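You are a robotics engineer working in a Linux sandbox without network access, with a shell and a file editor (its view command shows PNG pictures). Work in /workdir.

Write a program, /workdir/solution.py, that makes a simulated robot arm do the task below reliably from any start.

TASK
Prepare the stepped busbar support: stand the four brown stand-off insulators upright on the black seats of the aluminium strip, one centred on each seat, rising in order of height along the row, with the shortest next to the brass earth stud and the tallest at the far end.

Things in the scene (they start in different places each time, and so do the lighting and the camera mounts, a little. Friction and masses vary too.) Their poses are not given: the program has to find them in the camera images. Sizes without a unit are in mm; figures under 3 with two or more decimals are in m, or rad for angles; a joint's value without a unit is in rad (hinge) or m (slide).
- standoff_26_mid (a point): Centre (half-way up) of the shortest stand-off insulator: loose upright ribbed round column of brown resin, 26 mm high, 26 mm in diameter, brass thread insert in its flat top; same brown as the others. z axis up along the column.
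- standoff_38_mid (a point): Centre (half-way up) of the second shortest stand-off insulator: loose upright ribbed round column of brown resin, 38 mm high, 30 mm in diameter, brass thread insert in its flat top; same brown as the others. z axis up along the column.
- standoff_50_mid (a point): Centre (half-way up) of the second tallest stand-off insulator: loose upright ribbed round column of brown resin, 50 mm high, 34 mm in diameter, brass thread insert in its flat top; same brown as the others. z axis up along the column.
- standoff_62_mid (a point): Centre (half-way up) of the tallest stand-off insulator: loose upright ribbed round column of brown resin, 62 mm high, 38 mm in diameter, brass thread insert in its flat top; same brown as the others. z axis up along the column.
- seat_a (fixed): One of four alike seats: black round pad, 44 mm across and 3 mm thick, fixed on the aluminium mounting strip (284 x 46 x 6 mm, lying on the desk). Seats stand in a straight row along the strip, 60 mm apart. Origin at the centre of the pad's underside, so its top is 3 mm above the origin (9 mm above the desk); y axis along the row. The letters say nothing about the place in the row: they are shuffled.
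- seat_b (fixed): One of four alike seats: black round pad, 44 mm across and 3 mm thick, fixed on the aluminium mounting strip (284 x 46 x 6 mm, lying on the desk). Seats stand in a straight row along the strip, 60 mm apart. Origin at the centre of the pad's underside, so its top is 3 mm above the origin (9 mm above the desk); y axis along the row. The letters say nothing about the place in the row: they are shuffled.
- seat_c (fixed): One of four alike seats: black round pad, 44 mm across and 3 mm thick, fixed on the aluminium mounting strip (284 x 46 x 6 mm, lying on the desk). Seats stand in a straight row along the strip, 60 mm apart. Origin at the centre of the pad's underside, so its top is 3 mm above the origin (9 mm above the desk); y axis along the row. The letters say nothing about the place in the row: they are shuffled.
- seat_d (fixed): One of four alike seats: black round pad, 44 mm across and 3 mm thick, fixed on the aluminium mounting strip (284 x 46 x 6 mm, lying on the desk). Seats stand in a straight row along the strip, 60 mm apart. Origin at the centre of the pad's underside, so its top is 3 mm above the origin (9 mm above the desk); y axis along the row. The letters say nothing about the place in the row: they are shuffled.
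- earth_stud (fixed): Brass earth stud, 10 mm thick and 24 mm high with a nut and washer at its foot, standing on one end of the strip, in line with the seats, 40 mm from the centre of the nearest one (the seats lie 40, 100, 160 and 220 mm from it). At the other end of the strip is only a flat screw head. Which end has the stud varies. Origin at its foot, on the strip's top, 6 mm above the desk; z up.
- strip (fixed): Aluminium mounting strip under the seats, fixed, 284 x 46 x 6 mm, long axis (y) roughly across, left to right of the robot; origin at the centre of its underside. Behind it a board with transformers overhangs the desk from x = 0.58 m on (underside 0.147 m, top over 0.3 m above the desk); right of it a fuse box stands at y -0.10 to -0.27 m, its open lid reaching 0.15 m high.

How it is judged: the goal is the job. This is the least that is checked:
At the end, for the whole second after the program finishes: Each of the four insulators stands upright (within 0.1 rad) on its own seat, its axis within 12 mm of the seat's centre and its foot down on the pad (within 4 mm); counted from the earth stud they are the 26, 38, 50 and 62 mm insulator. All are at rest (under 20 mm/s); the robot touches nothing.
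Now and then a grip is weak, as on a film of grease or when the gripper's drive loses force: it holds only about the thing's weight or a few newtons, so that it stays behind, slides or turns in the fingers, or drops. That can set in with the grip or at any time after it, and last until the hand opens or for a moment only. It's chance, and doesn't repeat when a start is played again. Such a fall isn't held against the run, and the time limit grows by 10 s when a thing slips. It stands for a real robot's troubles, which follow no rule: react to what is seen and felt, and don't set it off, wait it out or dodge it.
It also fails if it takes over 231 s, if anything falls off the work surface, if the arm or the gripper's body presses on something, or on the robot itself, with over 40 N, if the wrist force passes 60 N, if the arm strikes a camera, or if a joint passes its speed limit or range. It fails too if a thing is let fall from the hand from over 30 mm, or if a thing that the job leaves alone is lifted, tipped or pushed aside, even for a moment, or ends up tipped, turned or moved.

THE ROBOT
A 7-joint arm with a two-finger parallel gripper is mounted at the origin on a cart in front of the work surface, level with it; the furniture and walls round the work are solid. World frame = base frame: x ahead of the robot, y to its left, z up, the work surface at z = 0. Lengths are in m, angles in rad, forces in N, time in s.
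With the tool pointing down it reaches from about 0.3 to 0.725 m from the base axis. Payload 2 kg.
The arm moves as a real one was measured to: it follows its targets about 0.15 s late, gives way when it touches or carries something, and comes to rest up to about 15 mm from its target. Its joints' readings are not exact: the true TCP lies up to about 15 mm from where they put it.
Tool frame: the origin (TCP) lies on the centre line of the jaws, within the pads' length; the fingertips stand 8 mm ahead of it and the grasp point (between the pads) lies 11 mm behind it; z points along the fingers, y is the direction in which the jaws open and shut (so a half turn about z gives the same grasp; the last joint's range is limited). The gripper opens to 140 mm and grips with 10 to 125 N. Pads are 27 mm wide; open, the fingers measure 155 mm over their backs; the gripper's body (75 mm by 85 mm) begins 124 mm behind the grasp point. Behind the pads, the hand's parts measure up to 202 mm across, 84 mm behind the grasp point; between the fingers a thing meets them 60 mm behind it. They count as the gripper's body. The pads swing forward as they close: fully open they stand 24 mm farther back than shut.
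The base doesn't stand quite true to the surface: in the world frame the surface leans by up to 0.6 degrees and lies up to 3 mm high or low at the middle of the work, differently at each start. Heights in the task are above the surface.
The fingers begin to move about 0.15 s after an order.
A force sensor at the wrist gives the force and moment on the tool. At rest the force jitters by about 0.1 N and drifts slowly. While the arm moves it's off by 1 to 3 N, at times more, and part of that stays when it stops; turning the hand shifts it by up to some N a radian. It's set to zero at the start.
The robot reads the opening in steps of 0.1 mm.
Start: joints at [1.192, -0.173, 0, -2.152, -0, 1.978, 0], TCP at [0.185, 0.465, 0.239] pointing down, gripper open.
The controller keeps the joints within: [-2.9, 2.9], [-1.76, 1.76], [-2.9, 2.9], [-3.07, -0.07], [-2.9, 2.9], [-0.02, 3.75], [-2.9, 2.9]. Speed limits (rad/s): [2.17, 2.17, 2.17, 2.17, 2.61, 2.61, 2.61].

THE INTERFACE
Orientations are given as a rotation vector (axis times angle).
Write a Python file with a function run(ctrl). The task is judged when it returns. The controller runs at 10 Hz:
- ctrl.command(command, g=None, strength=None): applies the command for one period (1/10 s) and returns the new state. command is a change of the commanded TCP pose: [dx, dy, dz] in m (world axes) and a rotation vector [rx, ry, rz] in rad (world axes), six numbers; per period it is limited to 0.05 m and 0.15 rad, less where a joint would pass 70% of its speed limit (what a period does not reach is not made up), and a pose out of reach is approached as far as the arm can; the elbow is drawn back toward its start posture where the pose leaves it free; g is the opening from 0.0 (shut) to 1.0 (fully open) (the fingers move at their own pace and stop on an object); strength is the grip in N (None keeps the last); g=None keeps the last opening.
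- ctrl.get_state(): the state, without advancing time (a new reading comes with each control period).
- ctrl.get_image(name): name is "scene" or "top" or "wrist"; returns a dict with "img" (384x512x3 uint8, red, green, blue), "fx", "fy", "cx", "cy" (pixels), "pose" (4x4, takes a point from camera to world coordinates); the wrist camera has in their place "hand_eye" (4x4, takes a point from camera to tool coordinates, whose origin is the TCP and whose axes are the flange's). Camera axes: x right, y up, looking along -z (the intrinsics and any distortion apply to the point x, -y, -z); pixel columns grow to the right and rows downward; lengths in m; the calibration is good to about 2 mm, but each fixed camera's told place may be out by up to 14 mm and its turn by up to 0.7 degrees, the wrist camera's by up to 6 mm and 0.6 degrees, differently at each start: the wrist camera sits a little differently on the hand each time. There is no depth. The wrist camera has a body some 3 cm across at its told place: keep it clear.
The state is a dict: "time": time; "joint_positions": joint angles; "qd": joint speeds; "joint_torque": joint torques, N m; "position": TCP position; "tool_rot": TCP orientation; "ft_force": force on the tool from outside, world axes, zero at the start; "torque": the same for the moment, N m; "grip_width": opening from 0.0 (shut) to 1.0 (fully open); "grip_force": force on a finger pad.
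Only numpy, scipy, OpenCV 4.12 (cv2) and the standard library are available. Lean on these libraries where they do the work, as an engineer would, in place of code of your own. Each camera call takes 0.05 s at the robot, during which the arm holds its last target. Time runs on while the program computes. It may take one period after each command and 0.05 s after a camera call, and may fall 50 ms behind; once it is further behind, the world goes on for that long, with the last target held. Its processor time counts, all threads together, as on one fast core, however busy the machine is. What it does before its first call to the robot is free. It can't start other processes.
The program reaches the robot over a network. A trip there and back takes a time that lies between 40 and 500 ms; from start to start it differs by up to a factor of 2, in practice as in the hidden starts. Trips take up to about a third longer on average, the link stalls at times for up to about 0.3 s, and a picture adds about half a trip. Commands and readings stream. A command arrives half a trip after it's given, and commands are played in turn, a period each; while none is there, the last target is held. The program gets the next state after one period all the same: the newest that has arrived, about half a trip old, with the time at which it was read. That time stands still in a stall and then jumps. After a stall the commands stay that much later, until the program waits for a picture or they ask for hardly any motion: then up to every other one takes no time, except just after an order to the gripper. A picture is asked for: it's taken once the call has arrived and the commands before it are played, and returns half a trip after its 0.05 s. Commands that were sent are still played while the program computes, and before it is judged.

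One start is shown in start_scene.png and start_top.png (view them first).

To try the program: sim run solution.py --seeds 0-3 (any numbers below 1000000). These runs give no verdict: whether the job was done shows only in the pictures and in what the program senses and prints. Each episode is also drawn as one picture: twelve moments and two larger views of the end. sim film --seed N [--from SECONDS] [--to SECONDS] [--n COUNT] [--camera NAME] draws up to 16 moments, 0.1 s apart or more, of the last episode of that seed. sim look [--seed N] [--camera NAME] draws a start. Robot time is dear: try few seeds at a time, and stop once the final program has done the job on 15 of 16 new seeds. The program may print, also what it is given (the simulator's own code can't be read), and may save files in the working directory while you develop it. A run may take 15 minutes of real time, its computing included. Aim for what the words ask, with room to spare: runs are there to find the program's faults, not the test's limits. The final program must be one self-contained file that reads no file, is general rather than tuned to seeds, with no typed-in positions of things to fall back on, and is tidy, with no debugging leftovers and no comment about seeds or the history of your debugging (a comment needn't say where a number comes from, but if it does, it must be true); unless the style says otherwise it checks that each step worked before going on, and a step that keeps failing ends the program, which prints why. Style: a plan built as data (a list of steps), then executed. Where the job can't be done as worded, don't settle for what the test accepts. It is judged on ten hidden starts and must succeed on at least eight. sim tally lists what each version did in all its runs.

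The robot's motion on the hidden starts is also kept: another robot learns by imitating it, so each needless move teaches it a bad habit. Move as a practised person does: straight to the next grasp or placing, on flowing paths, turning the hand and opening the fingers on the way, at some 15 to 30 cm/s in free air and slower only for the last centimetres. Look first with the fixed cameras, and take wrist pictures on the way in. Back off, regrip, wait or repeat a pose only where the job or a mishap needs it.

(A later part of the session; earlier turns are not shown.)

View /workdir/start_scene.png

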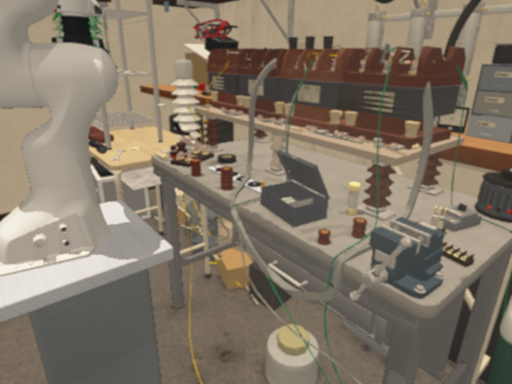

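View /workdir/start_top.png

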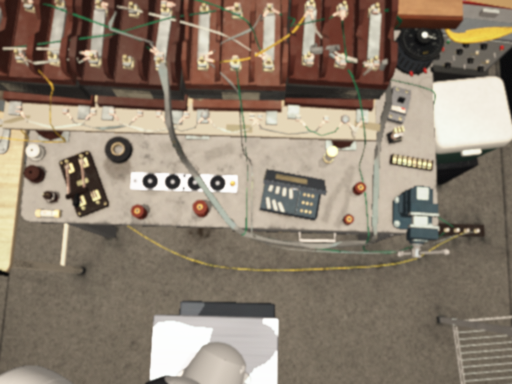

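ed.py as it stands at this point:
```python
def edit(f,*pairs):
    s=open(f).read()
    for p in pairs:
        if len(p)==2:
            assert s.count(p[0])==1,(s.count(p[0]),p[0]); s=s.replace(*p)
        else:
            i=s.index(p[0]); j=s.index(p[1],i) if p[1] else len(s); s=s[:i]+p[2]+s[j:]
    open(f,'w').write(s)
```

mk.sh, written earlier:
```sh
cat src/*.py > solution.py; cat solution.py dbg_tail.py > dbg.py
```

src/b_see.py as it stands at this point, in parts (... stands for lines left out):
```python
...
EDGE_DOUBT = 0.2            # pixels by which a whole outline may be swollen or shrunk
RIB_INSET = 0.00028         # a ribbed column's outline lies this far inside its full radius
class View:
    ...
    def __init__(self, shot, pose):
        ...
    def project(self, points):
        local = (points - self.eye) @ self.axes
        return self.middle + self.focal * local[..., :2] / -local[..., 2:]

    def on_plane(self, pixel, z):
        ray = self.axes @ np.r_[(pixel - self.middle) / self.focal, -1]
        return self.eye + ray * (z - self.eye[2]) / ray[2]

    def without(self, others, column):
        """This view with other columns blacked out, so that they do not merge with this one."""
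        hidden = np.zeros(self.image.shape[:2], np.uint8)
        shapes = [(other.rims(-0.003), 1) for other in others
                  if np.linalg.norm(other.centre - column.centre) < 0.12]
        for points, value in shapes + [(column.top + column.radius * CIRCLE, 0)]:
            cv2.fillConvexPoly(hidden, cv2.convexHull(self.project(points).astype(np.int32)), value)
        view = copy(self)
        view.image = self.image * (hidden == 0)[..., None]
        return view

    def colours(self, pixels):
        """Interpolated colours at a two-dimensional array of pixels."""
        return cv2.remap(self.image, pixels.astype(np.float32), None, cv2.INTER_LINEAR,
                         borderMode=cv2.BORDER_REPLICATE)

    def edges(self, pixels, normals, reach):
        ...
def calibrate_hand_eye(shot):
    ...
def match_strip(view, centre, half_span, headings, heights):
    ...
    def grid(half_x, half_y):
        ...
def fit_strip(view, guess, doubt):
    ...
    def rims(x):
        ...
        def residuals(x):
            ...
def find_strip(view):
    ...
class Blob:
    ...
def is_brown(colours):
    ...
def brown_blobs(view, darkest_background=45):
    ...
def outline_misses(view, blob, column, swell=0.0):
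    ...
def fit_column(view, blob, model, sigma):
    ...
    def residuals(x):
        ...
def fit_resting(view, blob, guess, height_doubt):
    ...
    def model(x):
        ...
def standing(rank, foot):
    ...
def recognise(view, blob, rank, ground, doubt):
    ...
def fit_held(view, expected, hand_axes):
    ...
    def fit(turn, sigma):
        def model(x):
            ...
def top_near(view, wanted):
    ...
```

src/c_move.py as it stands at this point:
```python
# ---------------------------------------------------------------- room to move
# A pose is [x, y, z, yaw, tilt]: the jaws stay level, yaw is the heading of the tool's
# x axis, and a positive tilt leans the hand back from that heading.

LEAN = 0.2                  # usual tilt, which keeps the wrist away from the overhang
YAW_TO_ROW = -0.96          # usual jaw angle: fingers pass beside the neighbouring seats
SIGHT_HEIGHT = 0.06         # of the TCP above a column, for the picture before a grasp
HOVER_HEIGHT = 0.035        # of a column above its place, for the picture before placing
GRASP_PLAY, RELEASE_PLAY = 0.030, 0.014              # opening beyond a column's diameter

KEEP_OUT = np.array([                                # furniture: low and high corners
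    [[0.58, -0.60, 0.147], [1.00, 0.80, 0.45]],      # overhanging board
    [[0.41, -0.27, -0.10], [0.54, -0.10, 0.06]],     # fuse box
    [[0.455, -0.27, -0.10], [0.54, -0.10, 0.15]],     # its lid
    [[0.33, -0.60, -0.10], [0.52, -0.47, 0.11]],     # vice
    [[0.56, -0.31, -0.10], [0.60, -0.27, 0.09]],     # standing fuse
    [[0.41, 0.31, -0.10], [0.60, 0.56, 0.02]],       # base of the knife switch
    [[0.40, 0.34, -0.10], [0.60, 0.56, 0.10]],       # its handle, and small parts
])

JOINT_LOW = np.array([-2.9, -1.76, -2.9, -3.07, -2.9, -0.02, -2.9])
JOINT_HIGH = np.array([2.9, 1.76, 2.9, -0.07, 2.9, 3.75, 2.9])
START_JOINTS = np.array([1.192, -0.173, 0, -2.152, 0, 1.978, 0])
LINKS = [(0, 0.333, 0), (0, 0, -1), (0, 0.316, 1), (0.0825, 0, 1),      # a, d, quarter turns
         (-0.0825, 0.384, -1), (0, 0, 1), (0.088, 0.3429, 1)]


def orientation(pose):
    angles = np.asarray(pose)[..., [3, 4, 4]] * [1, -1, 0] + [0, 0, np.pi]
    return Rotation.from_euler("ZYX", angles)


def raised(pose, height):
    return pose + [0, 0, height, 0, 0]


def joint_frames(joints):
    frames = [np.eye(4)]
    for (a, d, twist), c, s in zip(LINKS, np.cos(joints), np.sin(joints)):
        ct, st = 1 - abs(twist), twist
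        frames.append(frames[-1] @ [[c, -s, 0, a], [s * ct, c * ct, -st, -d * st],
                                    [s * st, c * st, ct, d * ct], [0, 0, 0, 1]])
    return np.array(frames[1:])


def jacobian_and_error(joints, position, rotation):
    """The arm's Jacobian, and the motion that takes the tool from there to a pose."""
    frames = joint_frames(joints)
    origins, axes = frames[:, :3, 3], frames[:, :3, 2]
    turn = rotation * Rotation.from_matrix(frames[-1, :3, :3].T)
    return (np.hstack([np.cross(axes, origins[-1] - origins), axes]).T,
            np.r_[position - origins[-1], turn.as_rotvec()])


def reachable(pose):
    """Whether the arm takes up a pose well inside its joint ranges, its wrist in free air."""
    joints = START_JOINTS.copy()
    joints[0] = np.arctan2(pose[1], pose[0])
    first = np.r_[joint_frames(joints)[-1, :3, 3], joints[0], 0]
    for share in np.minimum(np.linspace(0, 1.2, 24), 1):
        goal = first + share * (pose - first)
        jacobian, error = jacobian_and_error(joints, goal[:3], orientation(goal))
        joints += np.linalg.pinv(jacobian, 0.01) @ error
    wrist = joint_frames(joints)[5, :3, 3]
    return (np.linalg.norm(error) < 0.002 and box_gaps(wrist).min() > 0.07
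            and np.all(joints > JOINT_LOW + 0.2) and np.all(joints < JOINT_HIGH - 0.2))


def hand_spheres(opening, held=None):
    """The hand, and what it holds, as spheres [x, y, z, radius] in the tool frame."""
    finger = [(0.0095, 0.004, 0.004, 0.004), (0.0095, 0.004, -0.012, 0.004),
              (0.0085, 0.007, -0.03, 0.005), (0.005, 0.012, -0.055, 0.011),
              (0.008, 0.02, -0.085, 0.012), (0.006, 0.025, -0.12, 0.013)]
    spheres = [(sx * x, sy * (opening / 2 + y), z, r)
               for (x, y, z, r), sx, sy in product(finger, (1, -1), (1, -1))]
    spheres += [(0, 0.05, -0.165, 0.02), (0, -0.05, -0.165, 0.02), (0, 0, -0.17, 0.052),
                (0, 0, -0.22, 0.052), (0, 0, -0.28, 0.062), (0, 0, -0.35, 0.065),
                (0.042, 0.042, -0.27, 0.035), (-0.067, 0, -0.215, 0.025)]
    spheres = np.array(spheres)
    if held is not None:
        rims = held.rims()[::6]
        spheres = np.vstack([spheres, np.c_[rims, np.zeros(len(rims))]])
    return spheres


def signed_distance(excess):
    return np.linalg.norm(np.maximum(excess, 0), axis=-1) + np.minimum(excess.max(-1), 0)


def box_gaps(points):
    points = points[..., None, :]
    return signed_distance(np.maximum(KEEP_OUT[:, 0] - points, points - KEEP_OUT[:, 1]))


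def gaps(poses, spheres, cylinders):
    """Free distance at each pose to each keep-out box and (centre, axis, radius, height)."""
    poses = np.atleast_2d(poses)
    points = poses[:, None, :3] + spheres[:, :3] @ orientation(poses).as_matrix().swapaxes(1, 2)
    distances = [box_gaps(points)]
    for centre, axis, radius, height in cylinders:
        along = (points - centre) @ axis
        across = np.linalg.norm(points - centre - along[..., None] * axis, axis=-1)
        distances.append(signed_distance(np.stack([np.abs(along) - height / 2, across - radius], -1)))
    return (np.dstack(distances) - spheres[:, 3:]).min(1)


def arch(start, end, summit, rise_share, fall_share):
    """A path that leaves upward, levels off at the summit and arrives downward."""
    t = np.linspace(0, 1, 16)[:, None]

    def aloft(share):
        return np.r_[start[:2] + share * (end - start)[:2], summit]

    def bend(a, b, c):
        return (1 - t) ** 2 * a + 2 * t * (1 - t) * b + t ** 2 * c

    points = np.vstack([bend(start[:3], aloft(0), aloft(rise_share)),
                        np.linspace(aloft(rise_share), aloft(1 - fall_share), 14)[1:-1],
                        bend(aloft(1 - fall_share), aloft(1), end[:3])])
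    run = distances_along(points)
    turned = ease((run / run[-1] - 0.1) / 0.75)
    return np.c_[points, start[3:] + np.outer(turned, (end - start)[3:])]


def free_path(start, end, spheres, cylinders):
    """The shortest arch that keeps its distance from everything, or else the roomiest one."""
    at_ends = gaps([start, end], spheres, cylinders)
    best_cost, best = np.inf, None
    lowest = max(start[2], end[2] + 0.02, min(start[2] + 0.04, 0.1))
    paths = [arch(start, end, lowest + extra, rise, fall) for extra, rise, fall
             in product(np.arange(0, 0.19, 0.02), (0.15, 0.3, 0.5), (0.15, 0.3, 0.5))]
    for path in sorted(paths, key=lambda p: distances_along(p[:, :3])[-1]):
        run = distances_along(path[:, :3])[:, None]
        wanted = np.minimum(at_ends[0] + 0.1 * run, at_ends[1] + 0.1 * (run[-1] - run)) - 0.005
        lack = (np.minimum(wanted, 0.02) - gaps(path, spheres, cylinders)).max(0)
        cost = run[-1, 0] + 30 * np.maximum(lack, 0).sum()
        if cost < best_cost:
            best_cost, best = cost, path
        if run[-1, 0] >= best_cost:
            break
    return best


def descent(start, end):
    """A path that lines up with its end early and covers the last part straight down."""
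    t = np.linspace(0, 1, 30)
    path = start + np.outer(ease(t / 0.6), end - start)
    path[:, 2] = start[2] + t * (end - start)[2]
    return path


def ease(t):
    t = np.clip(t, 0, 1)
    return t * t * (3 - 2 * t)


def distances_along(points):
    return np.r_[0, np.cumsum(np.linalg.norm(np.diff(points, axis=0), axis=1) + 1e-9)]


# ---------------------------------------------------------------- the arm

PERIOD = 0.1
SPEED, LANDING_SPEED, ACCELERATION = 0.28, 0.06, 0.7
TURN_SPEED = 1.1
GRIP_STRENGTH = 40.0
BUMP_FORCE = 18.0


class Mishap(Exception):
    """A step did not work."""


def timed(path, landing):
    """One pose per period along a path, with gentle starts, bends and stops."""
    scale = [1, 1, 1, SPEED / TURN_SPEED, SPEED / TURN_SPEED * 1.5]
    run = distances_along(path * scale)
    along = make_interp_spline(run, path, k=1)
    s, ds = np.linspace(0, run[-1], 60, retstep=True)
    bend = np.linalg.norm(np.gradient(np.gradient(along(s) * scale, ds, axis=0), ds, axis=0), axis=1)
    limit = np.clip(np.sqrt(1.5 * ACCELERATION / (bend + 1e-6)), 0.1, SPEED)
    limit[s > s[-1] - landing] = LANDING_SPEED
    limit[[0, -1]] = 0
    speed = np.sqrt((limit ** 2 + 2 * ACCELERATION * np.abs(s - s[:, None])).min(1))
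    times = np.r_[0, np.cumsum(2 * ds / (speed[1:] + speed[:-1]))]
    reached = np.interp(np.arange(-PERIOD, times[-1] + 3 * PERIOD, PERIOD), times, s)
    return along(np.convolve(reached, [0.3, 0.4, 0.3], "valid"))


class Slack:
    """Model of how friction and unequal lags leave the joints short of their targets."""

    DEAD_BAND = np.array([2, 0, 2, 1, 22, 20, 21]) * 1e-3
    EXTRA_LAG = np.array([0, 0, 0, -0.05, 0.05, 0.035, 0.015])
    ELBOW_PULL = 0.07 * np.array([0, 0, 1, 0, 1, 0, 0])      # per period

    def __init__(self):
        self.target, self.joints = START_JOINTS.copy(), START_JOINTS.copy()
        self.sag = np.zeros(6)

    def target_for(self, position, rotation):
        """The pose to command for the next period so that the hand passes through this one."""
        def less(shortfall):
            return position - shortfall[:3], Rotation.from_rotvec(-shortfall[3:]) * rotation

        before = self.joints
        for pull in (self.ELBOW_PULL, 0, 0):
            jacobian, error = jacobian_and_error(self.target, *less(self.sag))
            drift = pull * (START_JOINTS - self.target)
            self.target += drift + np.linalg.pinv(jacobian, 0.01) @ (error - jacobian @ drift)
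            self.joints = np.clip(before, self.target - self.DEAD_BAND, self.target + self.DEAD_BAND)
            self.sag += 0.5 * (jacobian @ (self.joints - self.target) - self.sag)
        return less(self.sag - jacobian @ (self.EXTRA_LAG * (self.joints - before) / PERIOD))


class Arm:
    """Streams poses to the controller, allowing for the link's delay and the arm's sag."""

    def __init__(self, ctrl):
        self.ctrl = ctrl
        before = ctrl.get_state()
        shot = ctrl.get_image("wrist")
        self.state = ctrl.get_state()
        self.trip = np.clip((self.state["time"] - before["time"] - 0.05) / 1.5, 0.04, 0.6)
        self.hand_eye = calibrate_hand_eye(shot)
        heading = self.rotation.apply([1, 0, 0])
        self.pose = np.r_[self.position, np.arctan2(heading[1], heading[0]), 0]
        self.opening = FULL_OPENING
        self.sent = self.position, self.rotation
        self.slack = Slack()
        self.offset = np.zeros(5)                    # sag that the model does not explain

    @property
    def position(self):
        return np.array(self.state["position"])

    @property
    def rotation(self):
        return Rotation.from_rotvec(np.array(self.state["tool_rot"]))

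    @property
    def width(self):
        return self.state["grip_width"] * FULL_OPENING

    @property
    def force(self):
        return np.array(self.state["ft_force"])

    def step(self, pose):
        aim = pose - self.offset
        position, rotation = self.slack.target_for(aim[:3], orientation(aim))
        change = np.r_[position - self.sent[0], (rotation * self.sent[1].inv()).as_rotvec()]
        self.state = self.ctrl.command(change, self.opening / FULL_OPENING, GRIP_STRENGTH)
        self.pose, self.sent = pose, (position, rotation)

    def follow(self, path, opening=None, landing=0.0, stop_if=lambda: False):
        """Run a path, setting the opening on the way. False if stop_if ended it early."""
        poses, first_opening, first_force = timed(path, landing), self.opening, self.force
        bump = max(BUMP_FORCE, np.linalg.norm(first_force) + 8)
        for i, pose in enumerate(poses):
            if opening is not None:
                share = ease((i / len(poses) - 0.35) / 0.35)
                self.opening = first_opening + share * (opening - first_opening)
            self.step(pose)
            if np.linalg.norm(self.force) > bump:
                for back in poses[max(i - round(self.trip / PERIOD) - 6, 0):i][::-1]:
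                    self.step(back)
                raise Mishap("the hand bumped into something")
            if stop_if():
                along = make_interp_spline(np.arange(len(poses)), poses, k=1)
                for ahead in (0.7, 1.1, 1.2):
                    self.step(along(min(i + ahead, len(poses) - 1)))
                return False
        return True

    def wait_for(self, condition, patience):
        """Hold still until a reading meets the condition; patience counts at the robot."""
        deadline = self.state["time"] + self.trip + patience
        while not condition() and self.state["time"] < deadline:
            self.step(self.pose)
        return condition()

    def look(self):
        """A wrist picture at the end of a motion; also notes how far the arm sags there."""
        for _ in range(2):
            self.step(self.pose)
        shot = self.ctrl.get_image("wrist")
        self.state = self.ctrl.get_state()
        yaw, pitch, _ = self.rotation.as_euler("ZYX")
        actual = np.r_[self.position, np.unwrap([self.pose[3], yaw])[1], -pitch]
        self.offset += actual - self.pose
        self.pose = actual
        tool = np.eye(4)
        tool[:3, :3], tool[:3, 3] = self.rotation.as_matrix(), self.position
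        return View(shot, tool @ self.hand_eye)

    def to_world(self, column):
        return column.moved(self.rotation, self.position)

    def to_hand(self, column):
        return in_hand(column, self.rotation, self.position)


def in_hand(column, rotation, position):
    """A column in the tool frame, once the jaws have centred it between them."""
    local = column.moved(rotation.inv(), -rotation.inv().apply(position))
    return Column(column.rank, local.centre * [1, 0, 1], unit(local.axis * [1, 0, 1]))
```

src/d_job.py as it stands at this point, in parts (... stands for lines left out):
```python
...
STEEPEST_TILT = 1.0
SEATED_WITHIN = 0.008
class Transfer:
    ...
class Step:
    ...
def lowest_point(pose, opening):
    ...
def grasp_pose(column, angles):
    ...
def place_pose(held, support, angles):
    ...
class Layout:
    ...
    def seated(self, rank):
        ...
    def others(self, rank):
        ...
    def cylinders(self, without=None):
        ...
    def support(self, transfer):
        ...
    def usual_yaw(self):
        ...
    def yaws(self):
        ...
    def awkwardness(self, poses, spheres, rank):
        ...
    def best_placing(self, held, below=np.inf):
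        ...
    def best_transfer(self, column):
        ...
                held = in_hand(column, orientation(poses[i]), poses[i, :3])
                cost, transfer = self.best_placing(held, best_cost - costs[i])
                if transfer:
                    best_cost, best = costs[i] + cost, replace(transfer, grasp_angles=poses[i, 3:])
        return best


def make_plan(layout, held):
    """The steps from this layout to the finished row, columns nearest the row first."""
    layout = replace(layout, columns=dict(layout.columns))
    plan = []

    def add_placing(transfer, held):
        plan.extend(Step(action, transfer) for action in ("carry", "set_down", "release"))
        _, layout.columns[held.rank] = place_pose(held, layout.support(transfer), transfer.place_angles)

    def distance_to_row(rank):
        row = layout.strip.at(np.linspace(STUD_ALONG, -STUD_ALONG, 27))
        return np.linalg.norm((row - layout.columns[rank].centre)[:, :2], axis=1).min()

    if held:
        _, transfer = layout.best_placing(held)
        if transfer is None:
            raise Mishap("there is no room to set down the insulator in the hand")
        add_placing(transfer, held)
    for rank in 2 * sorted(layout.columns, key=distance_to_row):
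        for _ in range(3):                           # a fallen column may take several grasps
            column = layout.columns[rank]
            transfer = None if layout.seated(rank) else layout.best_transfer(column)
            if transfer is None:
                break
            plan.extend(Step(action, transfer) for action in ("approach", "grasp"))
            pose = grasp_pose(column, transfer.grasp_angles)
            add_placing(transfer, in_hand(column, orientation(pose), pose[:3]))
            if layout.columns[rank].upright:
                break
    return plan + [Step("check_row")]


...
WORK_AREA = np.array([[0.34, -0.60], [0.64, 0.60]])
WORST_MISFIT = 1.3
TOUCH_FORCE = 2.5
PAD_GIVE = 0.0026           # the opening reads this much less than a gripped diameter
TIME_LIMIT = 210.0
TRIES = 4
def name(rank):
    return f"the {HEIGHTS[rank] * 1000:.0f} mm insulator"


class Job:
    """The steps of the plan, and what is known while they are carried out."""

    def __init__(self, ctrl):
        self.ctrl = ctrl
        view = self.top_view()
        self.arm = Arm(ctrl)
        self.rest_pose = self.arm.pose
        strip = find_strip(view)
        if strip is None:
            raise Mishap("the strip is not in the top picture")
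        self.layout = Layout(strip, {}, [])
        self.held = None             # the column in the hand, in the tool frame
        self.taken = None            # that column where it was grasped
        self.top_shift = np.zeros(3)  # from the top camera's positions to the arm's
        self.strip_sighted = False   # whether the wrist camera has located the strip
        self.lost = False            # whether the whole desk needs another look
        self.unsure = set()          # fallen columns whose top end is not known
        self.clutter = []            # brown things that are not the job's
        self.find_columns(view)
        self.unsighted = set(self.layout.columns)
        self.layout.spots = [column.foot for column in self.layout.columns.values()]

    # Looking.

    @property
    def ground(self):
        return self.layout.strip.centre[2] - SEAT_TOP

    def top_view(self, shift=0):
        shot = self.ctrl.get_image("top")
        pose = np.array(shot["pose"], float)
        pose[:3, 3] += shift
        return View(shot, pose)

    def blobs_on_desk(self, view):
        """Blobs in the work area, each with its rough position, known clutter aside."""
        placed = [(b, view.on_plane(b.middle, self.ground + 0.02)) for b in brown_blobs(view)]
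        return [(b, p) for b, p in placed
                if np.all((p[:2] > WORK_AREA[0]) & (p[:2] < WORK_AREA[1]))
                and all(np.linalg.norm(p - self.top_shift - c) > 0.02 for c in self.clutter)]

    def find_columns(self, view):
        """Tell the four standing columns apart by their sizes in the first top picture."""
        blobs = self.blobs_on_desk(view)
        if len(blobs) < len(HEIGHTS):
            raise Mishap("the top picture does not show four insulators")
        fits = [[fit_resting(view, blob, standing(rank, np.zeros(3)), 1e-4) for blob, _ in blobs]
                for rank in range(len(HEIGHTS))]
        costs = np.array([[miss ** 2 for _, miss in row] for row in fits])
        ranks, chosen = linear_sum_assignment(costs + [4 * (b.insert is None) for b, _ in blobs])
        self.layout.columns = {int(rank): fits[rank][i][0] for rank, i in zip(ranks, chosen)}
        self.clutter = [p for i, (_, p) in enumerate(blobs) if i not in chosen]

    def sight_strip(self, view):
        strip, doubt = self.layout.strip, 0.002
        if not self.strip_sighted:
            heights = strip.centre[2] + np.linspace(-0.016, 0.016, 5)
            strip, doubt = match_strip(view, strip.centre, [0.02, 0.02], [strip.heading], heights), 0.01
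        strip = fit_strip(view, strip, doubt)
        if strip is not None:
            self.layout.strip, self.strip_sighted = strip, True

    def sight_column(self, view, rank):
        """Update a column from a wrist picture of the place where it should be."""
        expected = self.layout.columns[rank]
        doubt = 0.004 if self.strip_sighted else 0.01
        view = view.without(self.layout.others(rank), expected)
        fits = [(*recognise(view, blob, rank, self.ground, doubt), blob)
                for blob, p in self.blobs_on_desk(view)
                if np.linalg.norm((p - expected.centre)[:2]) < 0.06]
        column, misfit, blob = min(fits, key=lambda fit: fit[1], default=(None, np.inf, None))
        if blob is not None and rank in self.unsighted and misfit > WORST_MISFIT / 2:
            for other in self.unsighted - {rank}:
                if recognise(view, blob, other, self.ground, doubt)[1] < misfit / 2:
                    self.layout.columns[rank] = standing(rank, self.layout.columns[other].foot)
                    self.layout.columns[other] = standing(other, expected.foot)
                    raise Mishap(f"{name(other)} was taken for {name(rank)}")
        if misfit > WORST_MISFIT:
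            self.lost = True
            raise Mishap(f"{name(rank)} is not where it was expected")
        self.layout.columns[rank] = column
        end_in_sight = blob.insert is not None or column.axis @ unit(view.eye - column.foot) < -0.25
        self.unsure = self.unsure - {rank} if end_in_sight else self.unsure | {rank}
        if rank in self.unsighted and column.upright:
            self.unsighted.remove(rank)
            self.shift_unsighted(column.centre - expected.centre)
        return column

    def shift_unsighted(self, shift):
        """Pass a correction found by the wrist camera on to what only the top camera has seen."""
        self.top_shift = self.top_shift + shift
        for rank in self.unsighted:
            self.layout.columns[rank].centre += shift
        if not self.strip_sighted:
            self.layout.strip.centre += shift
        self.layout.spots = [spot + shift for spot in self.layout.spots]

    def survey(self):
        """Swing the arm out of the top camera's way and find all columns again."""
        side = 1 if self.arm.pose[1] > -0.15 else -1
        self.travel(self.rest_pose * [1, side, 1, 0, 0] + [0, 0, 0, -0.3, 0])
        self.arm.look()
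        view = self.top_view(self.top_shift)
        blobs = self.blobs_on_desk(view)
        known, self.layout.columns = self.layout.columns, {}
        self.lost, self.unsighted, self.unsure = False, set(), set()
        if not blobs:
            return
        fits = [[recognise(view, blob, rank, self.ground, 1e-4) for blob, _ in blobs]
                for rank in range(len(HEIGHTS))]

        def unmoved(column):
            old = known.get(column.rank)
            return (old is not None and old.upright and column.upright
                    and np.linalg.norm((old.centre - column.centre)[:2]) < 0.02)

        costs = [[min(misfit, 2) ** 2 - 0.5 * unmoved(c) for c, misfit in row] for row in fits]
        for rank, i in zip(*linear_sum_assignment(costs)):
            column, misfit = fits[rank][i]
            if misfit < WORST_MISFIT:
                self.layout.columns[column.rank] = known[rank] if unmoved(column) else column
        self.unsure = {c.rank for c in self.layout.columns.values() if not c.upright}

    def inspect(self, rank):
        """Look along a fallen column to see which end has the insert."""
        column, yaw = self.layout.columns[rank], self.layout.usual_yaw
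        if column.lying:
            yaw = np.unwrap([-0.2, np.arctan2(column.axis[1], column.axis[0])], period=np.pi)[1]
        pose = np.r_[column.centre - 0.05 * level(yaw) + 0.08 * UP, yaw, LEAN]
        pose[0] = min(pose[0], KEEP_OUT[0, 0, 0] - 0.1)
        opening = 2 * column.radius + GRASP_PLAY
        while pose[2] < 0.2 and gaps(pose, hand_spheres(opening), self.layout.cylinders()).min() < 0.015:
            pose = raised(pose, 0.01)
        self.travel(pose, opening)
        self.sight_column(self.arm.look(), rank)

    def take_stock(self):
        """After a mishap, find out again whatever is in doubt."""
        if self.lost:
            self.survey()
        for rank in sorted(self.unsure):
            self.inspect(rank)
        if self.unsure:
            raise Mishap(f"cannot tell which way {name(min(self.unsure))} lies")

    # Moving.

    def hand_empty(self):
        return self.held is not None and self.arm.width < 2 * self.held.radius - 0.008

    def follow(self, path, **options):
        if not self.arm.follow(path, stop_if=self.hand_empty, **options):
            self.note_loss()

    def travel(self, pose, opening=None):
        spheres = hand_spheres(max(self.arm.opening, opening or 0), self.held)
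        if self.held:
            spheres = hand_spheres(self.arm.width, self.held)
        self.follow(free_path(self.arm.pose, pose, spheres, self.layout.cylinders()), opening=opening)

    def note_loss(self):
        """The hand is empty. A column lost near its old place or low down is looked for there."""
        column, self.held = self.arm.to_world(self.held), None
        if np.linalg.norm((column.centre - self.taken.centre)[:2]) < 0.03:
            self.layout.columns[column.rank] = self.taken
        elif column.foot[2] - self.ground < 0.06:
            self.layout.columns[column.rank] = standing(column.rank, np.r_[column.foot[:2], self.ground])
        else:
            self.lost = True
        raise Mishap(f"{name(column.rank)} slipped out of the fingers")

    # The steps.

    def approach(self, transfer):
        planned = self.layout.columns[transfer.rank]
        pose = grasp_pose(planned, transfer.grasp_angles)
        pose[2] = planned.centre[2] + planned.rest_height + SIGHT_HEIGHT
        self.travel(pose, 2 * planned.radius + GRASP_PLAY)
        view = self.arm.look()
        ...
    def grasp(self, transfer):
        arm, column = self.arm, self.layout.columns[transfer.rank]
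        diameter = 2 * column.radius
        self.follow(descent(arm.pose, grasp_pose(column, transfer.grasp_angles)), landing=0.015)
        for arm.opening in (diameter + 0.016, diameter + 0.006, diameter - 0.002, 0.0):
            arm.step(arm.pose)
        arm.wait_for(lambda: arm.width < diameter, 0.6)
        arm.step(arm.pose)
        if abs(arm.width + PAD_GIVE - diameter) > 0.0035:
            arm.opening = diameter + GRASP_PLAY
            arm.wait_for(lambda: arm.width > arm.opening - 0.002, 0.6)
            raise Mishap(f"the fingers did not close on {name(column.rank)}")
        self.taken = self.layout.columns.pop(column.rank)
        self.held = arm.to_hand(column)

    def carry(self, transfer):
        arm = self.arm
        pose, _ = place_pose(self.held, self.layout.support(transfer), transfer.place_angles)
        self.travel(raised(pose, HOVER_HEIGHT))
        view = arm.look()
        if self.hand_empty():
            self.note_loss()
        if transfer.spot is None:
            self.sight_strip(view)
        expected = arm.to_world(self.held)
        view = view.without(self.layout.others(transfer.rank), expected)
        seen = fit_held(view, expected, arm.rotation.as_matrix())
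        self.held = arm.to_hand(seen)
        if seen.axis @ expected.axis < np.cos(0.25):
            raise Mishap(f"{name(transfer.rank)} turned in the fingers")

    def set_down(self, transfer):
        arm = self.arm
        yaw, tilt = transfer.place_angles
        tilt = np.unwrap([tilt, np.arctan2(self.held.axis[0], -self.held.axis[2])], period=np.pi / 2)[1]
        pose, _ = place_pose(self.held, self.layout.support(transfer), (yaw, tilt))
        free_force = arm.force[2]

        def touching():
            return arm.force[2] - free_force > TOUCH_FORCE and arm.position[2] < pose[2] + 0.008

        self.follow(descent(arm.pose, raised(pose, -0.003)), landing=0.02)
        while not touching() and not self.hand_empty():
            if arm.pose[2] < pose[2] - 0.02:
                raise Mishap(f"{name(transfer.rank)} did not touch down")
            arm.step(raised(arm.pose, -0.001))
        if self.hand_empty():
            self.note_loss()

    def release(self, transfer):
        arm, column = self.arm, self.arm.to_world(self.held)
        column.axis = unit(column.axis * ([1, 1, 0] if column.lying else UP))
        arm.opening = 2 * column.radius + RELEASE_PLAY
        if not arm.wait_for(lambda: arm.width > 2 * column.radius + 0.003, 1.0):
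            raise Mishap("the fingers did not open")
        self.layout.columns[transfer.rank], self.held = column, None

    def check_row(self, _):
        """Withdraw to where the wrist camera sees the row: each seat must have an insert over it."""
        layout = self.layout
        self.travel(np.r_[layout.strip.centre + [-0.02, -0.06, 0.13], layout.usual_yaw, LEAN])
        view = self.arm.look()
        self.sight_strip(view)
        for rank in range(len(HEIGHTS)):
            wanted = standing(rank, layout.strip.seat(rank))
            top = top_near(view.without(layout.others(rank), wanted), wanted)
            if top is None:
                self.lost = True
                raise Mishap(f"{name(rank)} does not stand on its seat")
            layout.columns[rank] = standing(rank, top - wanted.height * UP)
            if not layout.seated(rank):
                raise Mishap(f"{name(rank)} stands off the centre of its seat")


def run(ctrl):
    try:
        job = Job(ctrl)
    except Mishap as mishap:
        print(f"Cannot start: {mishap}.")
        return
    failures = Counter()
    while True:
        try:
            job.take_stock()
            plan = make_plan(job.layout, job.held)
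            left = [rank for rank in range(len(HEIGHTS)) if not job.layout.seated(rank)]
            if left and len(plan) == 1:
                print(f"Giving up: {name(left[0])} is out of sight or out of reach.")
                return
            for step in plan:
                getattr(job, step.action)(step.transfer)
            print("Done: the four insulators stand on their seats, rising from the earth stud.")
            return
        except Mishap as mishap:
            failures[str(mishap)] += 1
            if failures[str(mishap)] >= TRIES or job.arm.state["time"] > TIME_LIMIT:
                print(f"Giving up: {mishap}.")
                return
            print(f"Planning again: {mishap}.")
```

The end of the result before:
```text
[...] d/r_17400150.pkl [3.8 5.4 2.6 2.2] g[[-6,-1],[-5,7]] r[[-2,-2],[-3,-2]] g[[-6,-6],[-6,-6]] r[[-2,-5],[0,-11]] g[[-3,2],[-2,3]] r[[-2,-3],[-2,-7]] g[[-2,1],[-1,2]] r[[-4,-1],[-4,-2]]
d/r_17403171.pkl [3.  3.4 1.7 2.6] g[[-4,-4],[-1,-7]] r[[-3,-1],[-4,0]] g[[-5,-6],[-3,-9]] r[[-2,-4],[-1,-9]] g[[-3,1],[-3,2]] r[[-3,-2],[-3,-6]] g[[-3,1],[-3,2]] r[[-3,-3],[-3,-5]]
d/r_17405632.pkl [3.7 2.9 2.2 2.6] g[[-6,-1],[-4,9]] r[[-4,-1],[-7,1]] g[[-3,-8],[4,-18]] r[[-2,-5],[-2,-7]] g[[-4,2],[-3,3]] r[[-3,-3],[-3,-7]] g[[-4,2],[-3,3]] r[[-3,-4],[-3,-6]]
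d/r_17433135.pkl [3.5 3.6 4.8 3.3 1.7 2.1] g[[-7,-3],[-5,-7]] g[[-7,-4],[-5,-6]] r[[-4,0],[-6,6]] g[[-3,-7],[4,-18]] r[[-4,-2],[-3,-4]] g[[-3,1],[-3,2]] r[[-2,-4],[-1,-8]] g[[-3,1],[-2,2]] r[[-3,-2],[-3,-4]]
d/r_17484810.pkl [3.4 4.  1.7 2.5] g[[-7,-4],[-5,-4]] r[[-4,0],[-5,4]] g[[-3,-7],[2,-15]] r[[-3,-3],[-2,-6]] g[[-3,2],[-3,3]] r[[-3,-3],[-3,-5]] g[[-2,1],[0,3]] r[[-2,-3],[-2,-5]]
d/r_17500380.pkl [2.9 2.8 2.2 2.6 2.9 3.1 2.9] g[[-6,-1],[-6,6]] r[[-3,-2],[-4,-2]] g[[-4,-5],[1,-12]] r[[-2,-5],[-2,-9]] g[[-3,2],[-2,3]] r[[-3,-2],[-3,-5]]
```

```bash
cd /workdir; cat > an13.py <<'E'
import pickle,glob,sys,itertools
for f in sys.argv[1:]:
    log,_=pickle.load(open(f,'rb'))
    for k,g in itertools.groupby(log,lambda l:l[2]==0):
        g=list(g)
        if k:
            F=[round(l[3]['grip_force']) for l in g]; i=sum(l[0]=='grasp' for l in g)
            if min(F[i-1:])<28: print(f,round(g[0][3]['time'],1),F[:i],F[i:])
print(F)
E
python3 an13.py d/r_*
```

```text
d/r_16191704.pkl 17.8 [0, 0, 0, 0, 17, 39] [39, 39, 39, 39, 39, 39, 39, 39, 39, 39, 39, 39, 39, 5, 43, 43, 43, 43, 43, 43, 43, 43, 43, 43, 43, 43, 43, 43, 43, 43, 43, 43, 43, 43, 43, 43, 43, 43, 43, 43, 43, 43, 43, 43, 43, 43, 44]
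d/r_17020941.pkl 36.4 [0, 0, 0, 0, 16, 39] [39, 39, 39, 11, 7, 7, 6, 43, 43, 43, 43, 43, 43, 43, 43, 43, 43, 43, 43, 43, 43, 43, 43, 43, 43, 43, 43, 43, 43, 43, 43, 43, 43, 43, 43, 43, 43, 43, 43, 43, 43, 43, 43, 43, 43, 43, 43, 43, 43, 43]
d/r_17400150.pkl 42.9 [0, 0, 0, 0, 0, 5, 5] [5, 39, 39, 39, 39, 39, 39, 39, 39, 39, 39, 39, 39, 39, 39, 39, 39, 39, 39, 39, 39, 39, 39, 39, 39, 39, 39, 39, 39, 39, 39, 39, 39, 39, 39, 39, 39, 39, 39, 39, 39, 39, 39, 39, 39, 39, 39, 39, 39, 39, 39, 39, 39]
d/r_17405632.pkl 40.7 [0, 0, 0, 0, 0, 0, 39, 39] [28, 23, 23, 23, 23, 23, 23, 23, 22, 22, 22, 22, 22, 22, 22, 22, 22, 22, 22, 22, 22, 22, 22, 22, 22, 22, 22, 22, 22, 22, 22, 22, 22, 22, 22, 22, 22, 22, 22, 22, 22, 22, 22, 22, 22, 22, 22, 22, 22, 22, 22, 22, 22, 22, 22]
d/r_17433135.pkl 7.1 [0, 0, 0, 0, 39, 39] [12, 7, 7, 7, 7, 7, 7, 6, 5, 5, 0, 0, 0, 0, 0, 0, 0, 0]
[0, 0, 0, 0, 0, 13, 39, 39, 39, 39, 39, 39, 39, 39, 39, 39, 39, 39, 39, 39, 39, 39, 39, 39, 39, 39, 39, 39, 39, 39, 39, 39, 39, 39, 39, 39, 39, 39, 39, 39, 39, 39, 39, 39, 39, 39, 39, 39, 39, 39, 39, 39, 39, 39, 39, 39, 39, 39]
```

```bash
cd /workdir; python3 - <<'E'
from ed import edit
edit('src/b_see.py',("    def without(self","    def colours",'''    def only(self, column, margin, others):
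        """This view blacked out except around one column, so that nothing merges with it."""
        shapes = [(column.rims() + margin * CIRCLE[::6, None], 1)]
        shapes += [(other.rims(-0.004), 0) for other in others
                   if np.linalg.norm(other.centre - column.centre) < 0.12]
        shapes += [(column.top + column.radius * CIRCLE, 1)]
        shown = np.zeros(self.image.shape[:2], np.uint8)
        for points, value in shapes:
            pixels = self.project(points).reshape(-1, 2).astype(np.int32)
            cv2.fillConvexPoly(shown, cv2.convexHull(pixels), value)
        view = copy(self)
        view.image = self.image * shown[..., None]
        return view

'''))
edit('src/c_move.py',
("    points = np.vstack([bend(start[:3], aloft(0), aloft(rise_share)),","    lifted = start[:3] + min(0.02, 0.4 * (summit - start[2])) * UP\n    points = np.vstack([start[:3], bend(lifted, aloft(0), aloft(rise_share)),"),
("    lowest = max(start[2], end[2] + 0.02, min(start[2] + 0.04, 0.1))","    hop = min(0.015, 0.2 * np.linalg.norm((end - start)[:2]))\n    lowest = max(start[2], end[2] + hop, min(start[2] + 3 * hop, 0.1))"),
("        before = self.joints\n","        before = self.joints\n        rising = position[2] > joint_frames(before)[-1, 2, 3]\n"),
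("        return less(self.sag - jacobian @ (self.EXTRA_LAG * (self.joints - before) / PERIOD))","        lag = self.EXTRA_LAG * (0.45 if rising else 1)       # more would swing a lift backward\n        return less(self.sag - jacobian @ (lag * (self.joints - before) / PERIOD))"),
("        self.pose, self.sent = pose, (position, rotation)\n","        self.pose, self.sent = pose, (position, rotation)\n        if self.state[\"grip_force\"] > 0.5:\n            self.last_held_at = self.position\n        self.weak_readings = self.weak_readings + 1 if self.state[\"grip_force\"] < WEAK_GRIP else 0\n".replace('if self.state["grip_force"] > 0.5','if self.width > DIAMETERS[0] / 2')),
("        self.slack = Slack()\n","        self.last_held_at = self.position            # where the fingers were last apart\n        self.weak_readings = 0                       # in a row\n        self.slack = Slack()\n"),
("GRIP_STRENGTH = 40.0\n","GRIP_STRENGTH, WEAK_GRIP = 40.0, 12.0\n"),
("HOVER_HEIGHT = 0.035 ","HOVER_HEIGHT = 0.04  "),
("            if np.linalg.norm(self.force) > bump:","        return True",'''            if stop_if():
                along = make_interp_spline(np.arange(len(poses)), poses, k=1)
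                for ahead in (0.7, 1.1, 1.2):        # brake along the path
                    self.step(along(min(i + ahead, len(poses) - 1)))
                return False
            if np.linalg.norm(self.force) > bump:
                for back in poses[max(i - round(self.trip / PERIOD) - 6, 0):i][::-1]:
                    self.step(back)
                raise Mishap("the hand bumped into something")
'''))
edit('src/d_job.py',
("def make_plan(layout, held):","def make_plan(layout, held, put_back):"),
("        _, transfer = layout.best_placing(held)\n","        transfer = put_back or layout.best_placing(held)[1]\n"),
("make_plan(job.layout, job.held)","make_plan(job.layout, job.held, job.put_back)"),
("        self.top_shift = np.zeros(3)  #","        self.put_back = None         # the transfer that undoes a weak grasp\n        self.top_shift = np.zeros(3)  #"),
("view.without(self.layout.others(rank), expected)","view.only(expected, 0.07, self.layout.others(rank))"),
("view.without(self.layout.others(transfer.rank), expected)","view.only(expected, 0.03, self.layout.others(transfer.rank))"),
("view.without(layout.others(rank), wanted)","view.only(wanted, 0.012, layout.others(rank))"),
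("            self.lost = True\n            raise Mishap(f\"{name(rank)} is not where","            self.forget(rank)\n            raise Mishap(f\"{name(rank)} is not where"),
("                self.lost = True\n                raise Mishap(f\"{name(rank)} does not stand","                self.forget(rank)\n                raise Mishap(f\"{name(rank)} does not stand"),
("    def survey(self)","    def inspect",'''    def forget(self, rank):
        self.layout.columns.pop(rank, None)
        self.lost = True

    def survey(self):
        """Swing the arm out of the top camera's way and find the columns again."""
        side = 1 if self.arm.pose[1] > -0.1 else -1
        self.travel(np.r_[self.rest_position * [1, side, 1], -0.3, 0])
        self.arm.hold(3)
        view = self.top_view(self.top_shift)
        blobs = [blob for blob, _ in self.blobs_on_desk(view)]
        columns = self.layout.columns

        def explain(rank, blob):
            old = columns.get(rank)
            if (old is not None and old.upright and blob.insert is not None
                    and np.linalg.norm(view.on_plane(blob.insert, old.top[2]) - old.top) < 0.02):
                return old, 0
            return recognise(view, blob, rank, self.ground, 1e-4)

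        fits = [[explain(rank, blob) for blob in blobs] for rank in range(len(HEIGHTS))]
        costs = [[min(misfit, WORST_MISFIT) for _, misfit in row] for row in fits]
        for rank, i in zip(*linear_sum_assignment(costs)):
            column, misfit = fits[rank][i]
            if misfit < WORST_MISFIT:
                columns[column.rank] = column
        self.lost = False
        self.unsure = {rank for rank, column in columns.items() if not column.upright}
        self.unsighted &= set(columns) - self.unsure

'''),
("self.rest_pose = self.arm.pose","self.rest_position = self.arm.position"),
("    def hand_empty(self)","    # The steps.",'''    def hand_empty(self):
        return self.held is not None and self.arm.width < 2 * self.held.radius - 0.008

    def check_hand(self):
        """A column lost near its old place or low down is looked for there, else everywhere."""
        if not self.hand_empty():
            return
        column, self.held = self.held.moved(self.arm.rotation, self.arm.last_held_at), None
        if np.linalg.norm((column.centre - self.taken.centre)[:2]) < 0.03:
            self.layout.columns[column.rank] = self.taken
        elif column.foot[2] - self.ground < 0.06:
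            self.layout.columns[column.rank] = standing(column.rank, np.r_[column.foot[:2], self.ground])
        else:
            self.forget(column.rank)
        raise Mishap(f"{name(column.rank)} slipped out of the fingers")

    def follow(self, path, stop_if=lambda: False, **options):
        arrived = self.arm.follow(path, stop_if=lambda: self.hand_empty() or stop_if(), **options)
        self.check_hand()
        return arrived

    def travel(self, pose, opening=None, **options):
        spheres = hand_spheres(max(self.arm.width, self.arm.opening, opening or 0), self.held)
        path = free_path(self.arm.pose, pose, spheres, self.layout.cylinders())
        return self.follow(path, opening=opening, **options)

'''),
("        for arm.opening in (diameter + 0.016","        if abs(arm.width + PAD",'''        arm.close_on(diameter)
        if arm.weak_readings and arm.width > diameter / 2:
            print(f"The grip on {name(column.rank)} is weak: gripping again.")
            arm.open_to(diameter + RELEASE_PLAY)
            arm.close_on(diameter)
'''),
("            arm.opening = diameter + GRASP_PLAY\n            arm.wait_for(lambda: arm.width > arm.opening - 0.002, 0.6)\n","            arm.open_to(max(diameter, arm.width) + RELEASE_PLAY)\n"),
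("        self.held = arm.to_hand(column)\n","        self.held, self.put_back = arm.to_hand(column), None\n"),
("        self.travel(raised(pose, HOVER_HEIGHT))\n","        if transfer.spot is None:",'''        start = arm.pose

        def weak_at_lift_off():
            return (self.put_back is None and arm.weak_readings >= 3
                    and np.linalg.norm((arm.pose[:3] - self.taken.centre)[:2]) < 0.03)

        if not self.travel(raised(pose, HOVER_HEIGHT), stop_if=weak_at_lift_off):
            origin = self.taken.centre - self.taken.rest_height * UP
            self.put_back = Transfer(transfer.rank, None, start[3:], origin)
            raise Mishap(f"the grip on {name(transfer.rank)} went weak")
        view = arm.look()
        self.check_hand()
'''),
("            return arm.force[2] - free_force > TOUCH_FORCE and arm.position[2] < pose[2] + 0.008\n",
 "            early = arm.position[2] > pose[2] + 0.008        # still fast, so the force is noisy\n            return arm.force[2] - free_force > TOUCH_FORCE * (3 if early else 1)\n"),
("        self.follow(descent(arm.pose, raised(pose, -0.003))","    def release",'''        touched = not self.follow(descent(arm.pose, raised(pose, -0.003)), touching, landing=0.02)
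        while not touched:
            if arm.pose[2] < pose[2] - 0.025:
                raise Mishap(f"{name(transfer.rank)} did not touch down")
            arm.step(raised(arm.pose, -0.001))
            self.check_hand()
            gives_way = arm.position[2] < pose[2] - 0.009    # a weak grip slides without force
            touched = touching() or gives_way

'''),
("        arm.opening = 2 * column.radius + RELEASE_PLAY\n        if not arm.wait_for(lambda: arm.width > 2 * column.radius + 0.003, 1.0):\n            raise Mishap(\"the fingers did not open\")\n","        arm.open_to(2 * column.radius + RELEASE_PLAY)\n"),
)
edit('src/c_move.py',("    def look(self)",'''    def hold(self, periods):
        for _ in range(periods):
            self.step(self.pose)

    def close_on(self, diameter):
        """Close the fingers, slowly where they meet the column."""
        for opening in (diameter + 0.014, diameter + 0.005, diameter - 0.002, 0.0):
            self.opening = opening
            self.hold(1)
        self.wait_for(lambda: self.width < diameter, 0.6)
        self.hold(1)

    def open_to(self, opening):
        self.opening = opening
        if not self.wait_for(lambda: self.width > opening - 0.01, 1.0):
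            raise Mishap("the fingers did not open")

    def look(self)'''),("        for _ in range(2):\n            self.step(self.pose)\n","        self.hold(2)\n"),
("        self.wait_for(lambda: self.width < diameter, 0.6)\n        self.hold(1)\n","        self.wait_for(lambda: self.width < diameter, 0.6)\n        met = self.state[\"time\"]\n        self.wait_for(lambda: self.state[\"time\"] > met + (0.15 if self.weak_readings else 0.05), 0.3)\n"))
E
cat >> mk.sh <<'E'
cat dbg.py - > dbg_drop.py <<'F'
VERB=0
def HOOK(r):
    import random
    S=dict(n=0,k=0,last='',which=random.choice([1,1,2,2,3]),at=None)
    def h(g,st):
        if r.tag=='carry' and S['last']!='carry': S['n']+=1;S['k']=0
        S['last']=r.tag;S['k']+=1
        if S['at'] is None: S['at']=random.randint(7,11); print('drop',S)
        if r.tag=='carry' and S['n']==S['which'] and S['at']<=S['k']<S['at']+2: return (2*r.job.held.radius+.003)/.14,st
        return g,st
    return h
F
E
sh mk.sh; sim run dbg_drop.py --seeds 9-12
```

```text
seed 9: ran (63.88 s, 1.85 s of it while the program computed)
  peaks (forces smoothed over 0.04 s; joint_speed as a share of its limit): {'wrist_N': 6.84, 'joint_speed': 0.37}
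  printed:
    drop {'n': 0, 'k': 1, 'last': 'approach', 'which': 3, 'at': 11}
      6.1 approach r3 foot [431.7  51.6   0.9] ax [0. 0. 1.] ground 4.8 ang [-52.2  11.5] [-52.2  11.5] spot False
     15.3 approach r1 foot [411.5 160.4   0.3] ax [0. 0. 1.] ground 2.7 ang [-52.2  11.5] [-52.2  11.5] spot False
     26.1 approach r0 foot [ 406.3 -368.2    1.9] ax [0. 0. 1.] ground 2.7 ang [-52.2  11.5] [-52.2  11.5] spot False
    Planning again: the 26 mm insulator slipped out of the fingers.
     33.7 survey [(2, ([ 496.3, -416.8,   26.9]), ([0., 0., 1.])), (3, ([504.1, 183.1,  40.3]), ([0., 0., 1.])), (1, ([512.5,  61.3,  28.2]), ([0., 0., 1.])), (0, ([ 451. , -236.2,   15.7]), ([ 0.,  0., -1.]))]
     39.3 inspect [(2, ([ 496.3, -416.8,   26.9]), ([0., 0., 1.])), (3, ([504.1, 183.1,  40.3]), ([0., 0., 1.])), (1, ([512.5,  61.3,  28.2]), ([0., 0., 1.])), (0, ([ 454.5, -237.4,   17.5]), ([ 0.,  0., -1.]))]
     42.1 approach r2 foot [ 495.1 -419.3    0.9] ax [0. 0. 1.] ground 2.7 ang [-52.4  11.5] [-52.4  11.5] spot False
    row [-1.5 -0.3] [-3.   1.2] [-4.6  1.6]
    Planning again: the 26 mm insulator does not stand on its seat.
     56.6 survey [(3, ([504.1, 183.1,  40.3]), ([0., 0., 1.])), (1, ([512.5,  61.3,  28.2]), ([0., 0., 1.])), (2, ([508.3, 122.7,  31.8]), ([0., 0., 1.])), (0, ([ 449.4, -238.4,   16.8]), ([ 0.,  0., -1.]))]
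     62.3 inspect [(3, ([504.1, 183.1,  40.3]), ([0., 0., 1.])), (1, ([512.5,  61.3,  28.2]), ([0., 0., 1.])), (2, ([508.3, 122.7,  31.8]), ([0., 0., 1.])), (0, ([ 454.4, -237.6,   18.2]), ([ 0.,  0., -1.]))]
    Giving up: the 26 mm insulator is out of sight or out of reach.
    d/r_18330193.pkl
seed 10: ran (78.89 s, 3.36 s of it while the program computed)
  peaks (forces smoothed over 0.04 s; joint_speed as a share of its limit): {'wrist_N': 13.03, 'joint_speed': 0.7}
  printed:
    drop {'n': 0, 'k': 1, 'last': 'approach', 'which': 3, 'at': 8}
      5.6 approach r3 foot [429.8  26.7   5. ] ax [0. 0. 1.] ground 8.0 ang [-59.4  11.5] [-59.4  11.5] spot False
     13.6 approach r2 foot [414.  164.    2.7] ax [0. 0. 1.] ground 4.7 ang [-59.4  11.5] [-59.4  11.5] spot False
     23.6 approach r0 foot [ 409.4 -355.4    4.3] ax [0. 0. 1.] ground 6.2 ang [-59.4  11.5] [-59.4  11.5] spot False
    Planning again: the 26 mm insulator slipped out of the fingers.
     30.1 survey [(1, ([ 488.2, -413.9,   23.3]), ([0., 0., 1.])), (3, ([506. ,  -4.4,  44.4]), ([0., 0., 1.])), (2, ([509.3,  57.8,  35.3]), ([ 0., -0.,  1.])), (0, ([ 456.4, -325.8,   19.2]), ([ 1. , -0.3,  0. ]))]
     34.0 inspect [(1, ([ 488.2, -413.9,   23.3]), ([0., 0., 1.])), (3, ([506. ,  -4.4,  44.4]), ([0., 0., 1.])), (2, ([509.3,  57.8,  35.3]), ([ 0., -0.,  1.])), (0, ([ 456.3, -327.4,   16.5]), ([ 0.9, -0.3,  0. ]))]
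     36.3 approach r0 foot [ 443.5 -322.2   15.5] ax [ 0.9 -0.3 -0. ] ground 6.2 ang [-19.2  34.4] [-102.4   34.4] spot True
    Planning again: the grip on the 26 mm insulator went weak.
     44.6 approach r0 foot [ 424.5 -372.9   16.5] ax [ 0.9 -0.4  0. ] ground 6.2 ang [-18.8  34.4] [-102.4   34.3] spot True
    Planning again: the fingers did not close on the 26 mm insulator.
    Planning again: the 26 mm insulator is not where it was expected.
     52.0 survey [(1, ([ 488.2, -413.9,   23.3]), ([0., 0., 1.])), (3, ([506. ,  -4.4,  44.4]), ([0., 0., 1.])), (2, ([509.3,  57.8,  35.3]), ([ 0., -0.,  1.])), (0, ([ 413.4, -437.1,   19.2]), ([ 0.9, -0.4,  0. ]))]
     55.6 inspect [(1, ([ 488.2, -413.9,   23.3]), ([0., 0., 1.])), (3, ([506. ,  -4.4,  44.4]), ([0., 0., 1.])), (2, ([509.3,  57.8,  35.3]), ([ 0., -0.,  1.])), (0, ([ 410.9, -441.1,   15.8]), ([ 0.9, -0.4, -0. ]))]
     57.9 approach r1 foot [ 487.6 -415.     4.5] ax [0. 0. 1.] ground 6.2 ang [-59.4  11.5] [-59.4  11.5] spot False
    row [-1.4  2. ] [-2.4  3.2] [-1.   0.8]
    Planning again: the 26 mm insulator does not stand on its seat.
     71.5 survey [(3, ([506. ,  -4.4,  44.4]), ([0., 0., 1.])), (2, ([509.3,  57.8,  35.3]), ([ 0., -0.,  1.])), (1, ([515. , 116.4,  33. ]), ([-0.,  0.,  1.])), (0, ([ 412.9, -438.1,   19.8]), ([ 0.9, -0.3,  0. ]))]
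     77.4 inspect [(3, ([506. ,  -4.4,  44.4]), ([0., 0., 1.])), (2, ([509.3,  57.8,  35.3]), ([ 0., -0.,  1.])), (1, ([515. , 116.4,  33. ]), ([-0.,  0.,  1.])), (0, ([ 409.2, -444.1,   16.1]), ([ 0.9, -0.4,  0. ]))]
    Giving up: the 26 mm insulator is out of sight or out of reach.
    d/r_18347398.pkl
seed 11: ran (105.04 s, 3.83 s of it while the program computed)
  peaks (forces smoothed over 0.04 s; joint_speed as a share of its limit): {'wrist_N': 17.63, 'joint_speed': 0.71}
  printed:
    drop {'n': 0, 'k': 1, 'last': 'approach', 'which': 1, 'at': 10}
      6.3 approach r2 foot [431.8  16.   -1.1] ax [0. 0. 1.] ground 4.5 ang [-60.2  11.5] [-60.2  11.5] spot False
    Planning again: the 50 mm insulator slipped out of the fingers.
    Planning again: the 50 mm insulator is not where it was expected.
     15.8 survey [(0, ([411.3, 212.9,   9.6]), ([0., 0., 1.])), (1, ([ 416.9, -368.1,   15.6]), ([0., 0., 1.])), (3, ([ 500. , -373.2,   27.6]), ([0., 0., 1.])), (2, ([490.4, 114.3,  21.5]), ([ 0.1,  1. , -0. ]))]
     21.1 inspect [(0, ([411.3, 212.9,   9.6]), ([0., 0., 1.])), (1, ([ 416.9, -368.1,   15.6]), ([0., 0., 1.])), (3, ([ 500. , -373.2,   27.6]), ([0., 0., 1.])), (2, ([488.9, 117.3,  31.6]), ([0.1, 1. , 0. ]))]
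     23.6 approach r2 foot [488.2  92.1  25.4] ax [0.1 1.  0. ] ground 4.5 ang [-96.1  34.4] [-133.3  -55.6] spot False
     37.0 approach r0 foot [410.1 219.7  -1.6] ax [0. 0. 1.] ground 3.1 ang [-61.7  11.5] [-61.7  11.5] spot False
     47.4 approach r3 foot [ 492.1 -383.6   -5.3] ax [0. 0. 1.] ground 0.1 ang [-61.7  11.5] [-61.7  11.5] spot False
     60.0 approach r1 foot [ 407.9 -374.9   -1.9] ax [0. 0. 1.] ground 1.4 ang [-61.7  11.5] [-61.7  11.5] spot False
    row [1.5 1.5] [1.9 2. ] [-2.6  1.1]
    Planning again: the 50 mm insulator does not stand on its seat.
     74.7 survey [(0, ([513.4, 196.6,  24.2]), ([0., 0., 1.])), (3, ([489.6,  17.4,  32.4]), ([0., 0., 1.])), (1, ([507.2, 137.5,  30.2]), ([0., 0., 1.])), (2, ([576.7, 178.2,  19.2]), ([ 1. , -0.2,  0. ]))]
     79.4 inspect [(0, ([513.4, 196.6,  24.2]), ([0., 0., 1.])), (3, ([489.6,  17.4,  32.4]), ([0., 0., 1.])), (1, ([507.2, 137.5,  30.2]), ([0., 0., 1.])), (2, ([587.4, 189.6,  20.5]), ([ 1. , -0.3,  0. ]))]
     82.0 approach r2 foot [561.9 200.5  18.9] ax [ 1.  -0.2 -0. ] ground 2.2 ang [-15.   22.9] [-132.9   22.9] spot True
    Planning again: the 50 mm insulator is not where it was expected.
     98.8 survey [(0, ([513.4, 196.6,  24.2]), ([0., 0., 1.])), (3, ([489.6,  17.4,  32.4]), ([0., 0., 1.])), (1, ([507.2, 137.5,  30.2]), ([0., 0., 1.])), (2, ([ 483.2, -438.8,   19.2]), ([-0.7, -0.7, -0. ]))]
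    103.4 inspect [(0, ([513.4, 196.6,  24.2]), ([0., 0., 1.])), (3, ([489.6,  17.4,  32.4]), ([0., 0., 1.])), (1, ([507.2, 137.5,  30.2]), ([0., 0., 1.])), (2, ([ 476.8, -441. ,   14. ]), ([-0.7, -0.7,  0. ]))]
    Giving up: the 50 mm insulator is out of sight or out of reach.
    d/r_18440532.pkl
seed 12: ran (81.86 s, 1.34 s of it while the program computed)
  peaks (forces smoothed over 0.04 s; joint_speed as a share of its limit): {'wrist_N': 12.25, 'joint_speed': 0.7}
  printed:
    drop {'n': 0, 'k': 1, 'last': 'approach', 'which': 2, 'at': 7}
      6.4 approach r3 foot [434.4  52.9   0.5] ax [0. 0. 1.] ground 6.4 ang [-59.1  11.5] [-59.1  11.5] spot False
     16.6 approach r1 foot [410.6 226.9   1. ] ax [0. 0. 1.] ground 4.5 ang [-59.1  11.5] [-59.1  11.5] spot False
    Planning again: the 38 mm insulator slipped out of the fingers.
     23.0 approach r1 foot [470.7 198.6  15.3] ax [-0.4  0.9  0. ] ground 4.5 ang [-59.5  11.5] [-59.5  11.5] spot False
    Planning again: the 38 mm insulator does not rest as the plan assumed.
     25.5 approach r1 foot [470.6 202.6  14.5] ax [-0.4  0.9  0. ] ground 4.5 ang [-68.2  34.4] [-145.5  -55.6] spot False
     40.1 approach r2 foot [ 405.6 -361.7   -1.9] ax [0. 0. 1.] ground -4.4 ang [-59.5  11.5] [-59.5  11.5] spot False
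     53.7 approach r0 foot [ 484.6 -387.6    5. ] ax [0. 0. 1.] ground 6.6 ang [-59.5  11.5] [-59.5  11.5] spot False
    row [1.7 4.2] [ -1.3 -10.6] [-8.5  1.5] [-1.2  1.3]
    Planning again: the 38 mm insulator stands off the centre of its seat.
     67.8 approach r1 foot [504.4 154.7   5.6] ax [0. 0. 1.] ground 3.5 ang [-73.8  11.5] [-59.5  11.5] spot False
     78.2 approach r2 foot [496.2 109.6   5.3] ax [0. 0. 1.] ground 5.0 ang [-59.5  11.5] [-59.5  11.5] spot False
    Planning again: the 50 mm insulator does not rest as the plan assumed.
    row [1.7 4.1] [3.9 2.4] [-6.8  2.7] [0.5 1.2]
    Done: the four insulators stand on their seats, rising from the earth stud.
    d/r_18364831.pkl
seed 9 drawn, picture: /workdir/pics/film_31_9.png
seed 10 drawn, picture: /workdir/pics/film_31_10.png
seed 11 drawn, picture: /workdir/pics/film_31_11.png
seed 12 drawn, picture: /workdir/pics/film_31_12.png
4 run
```

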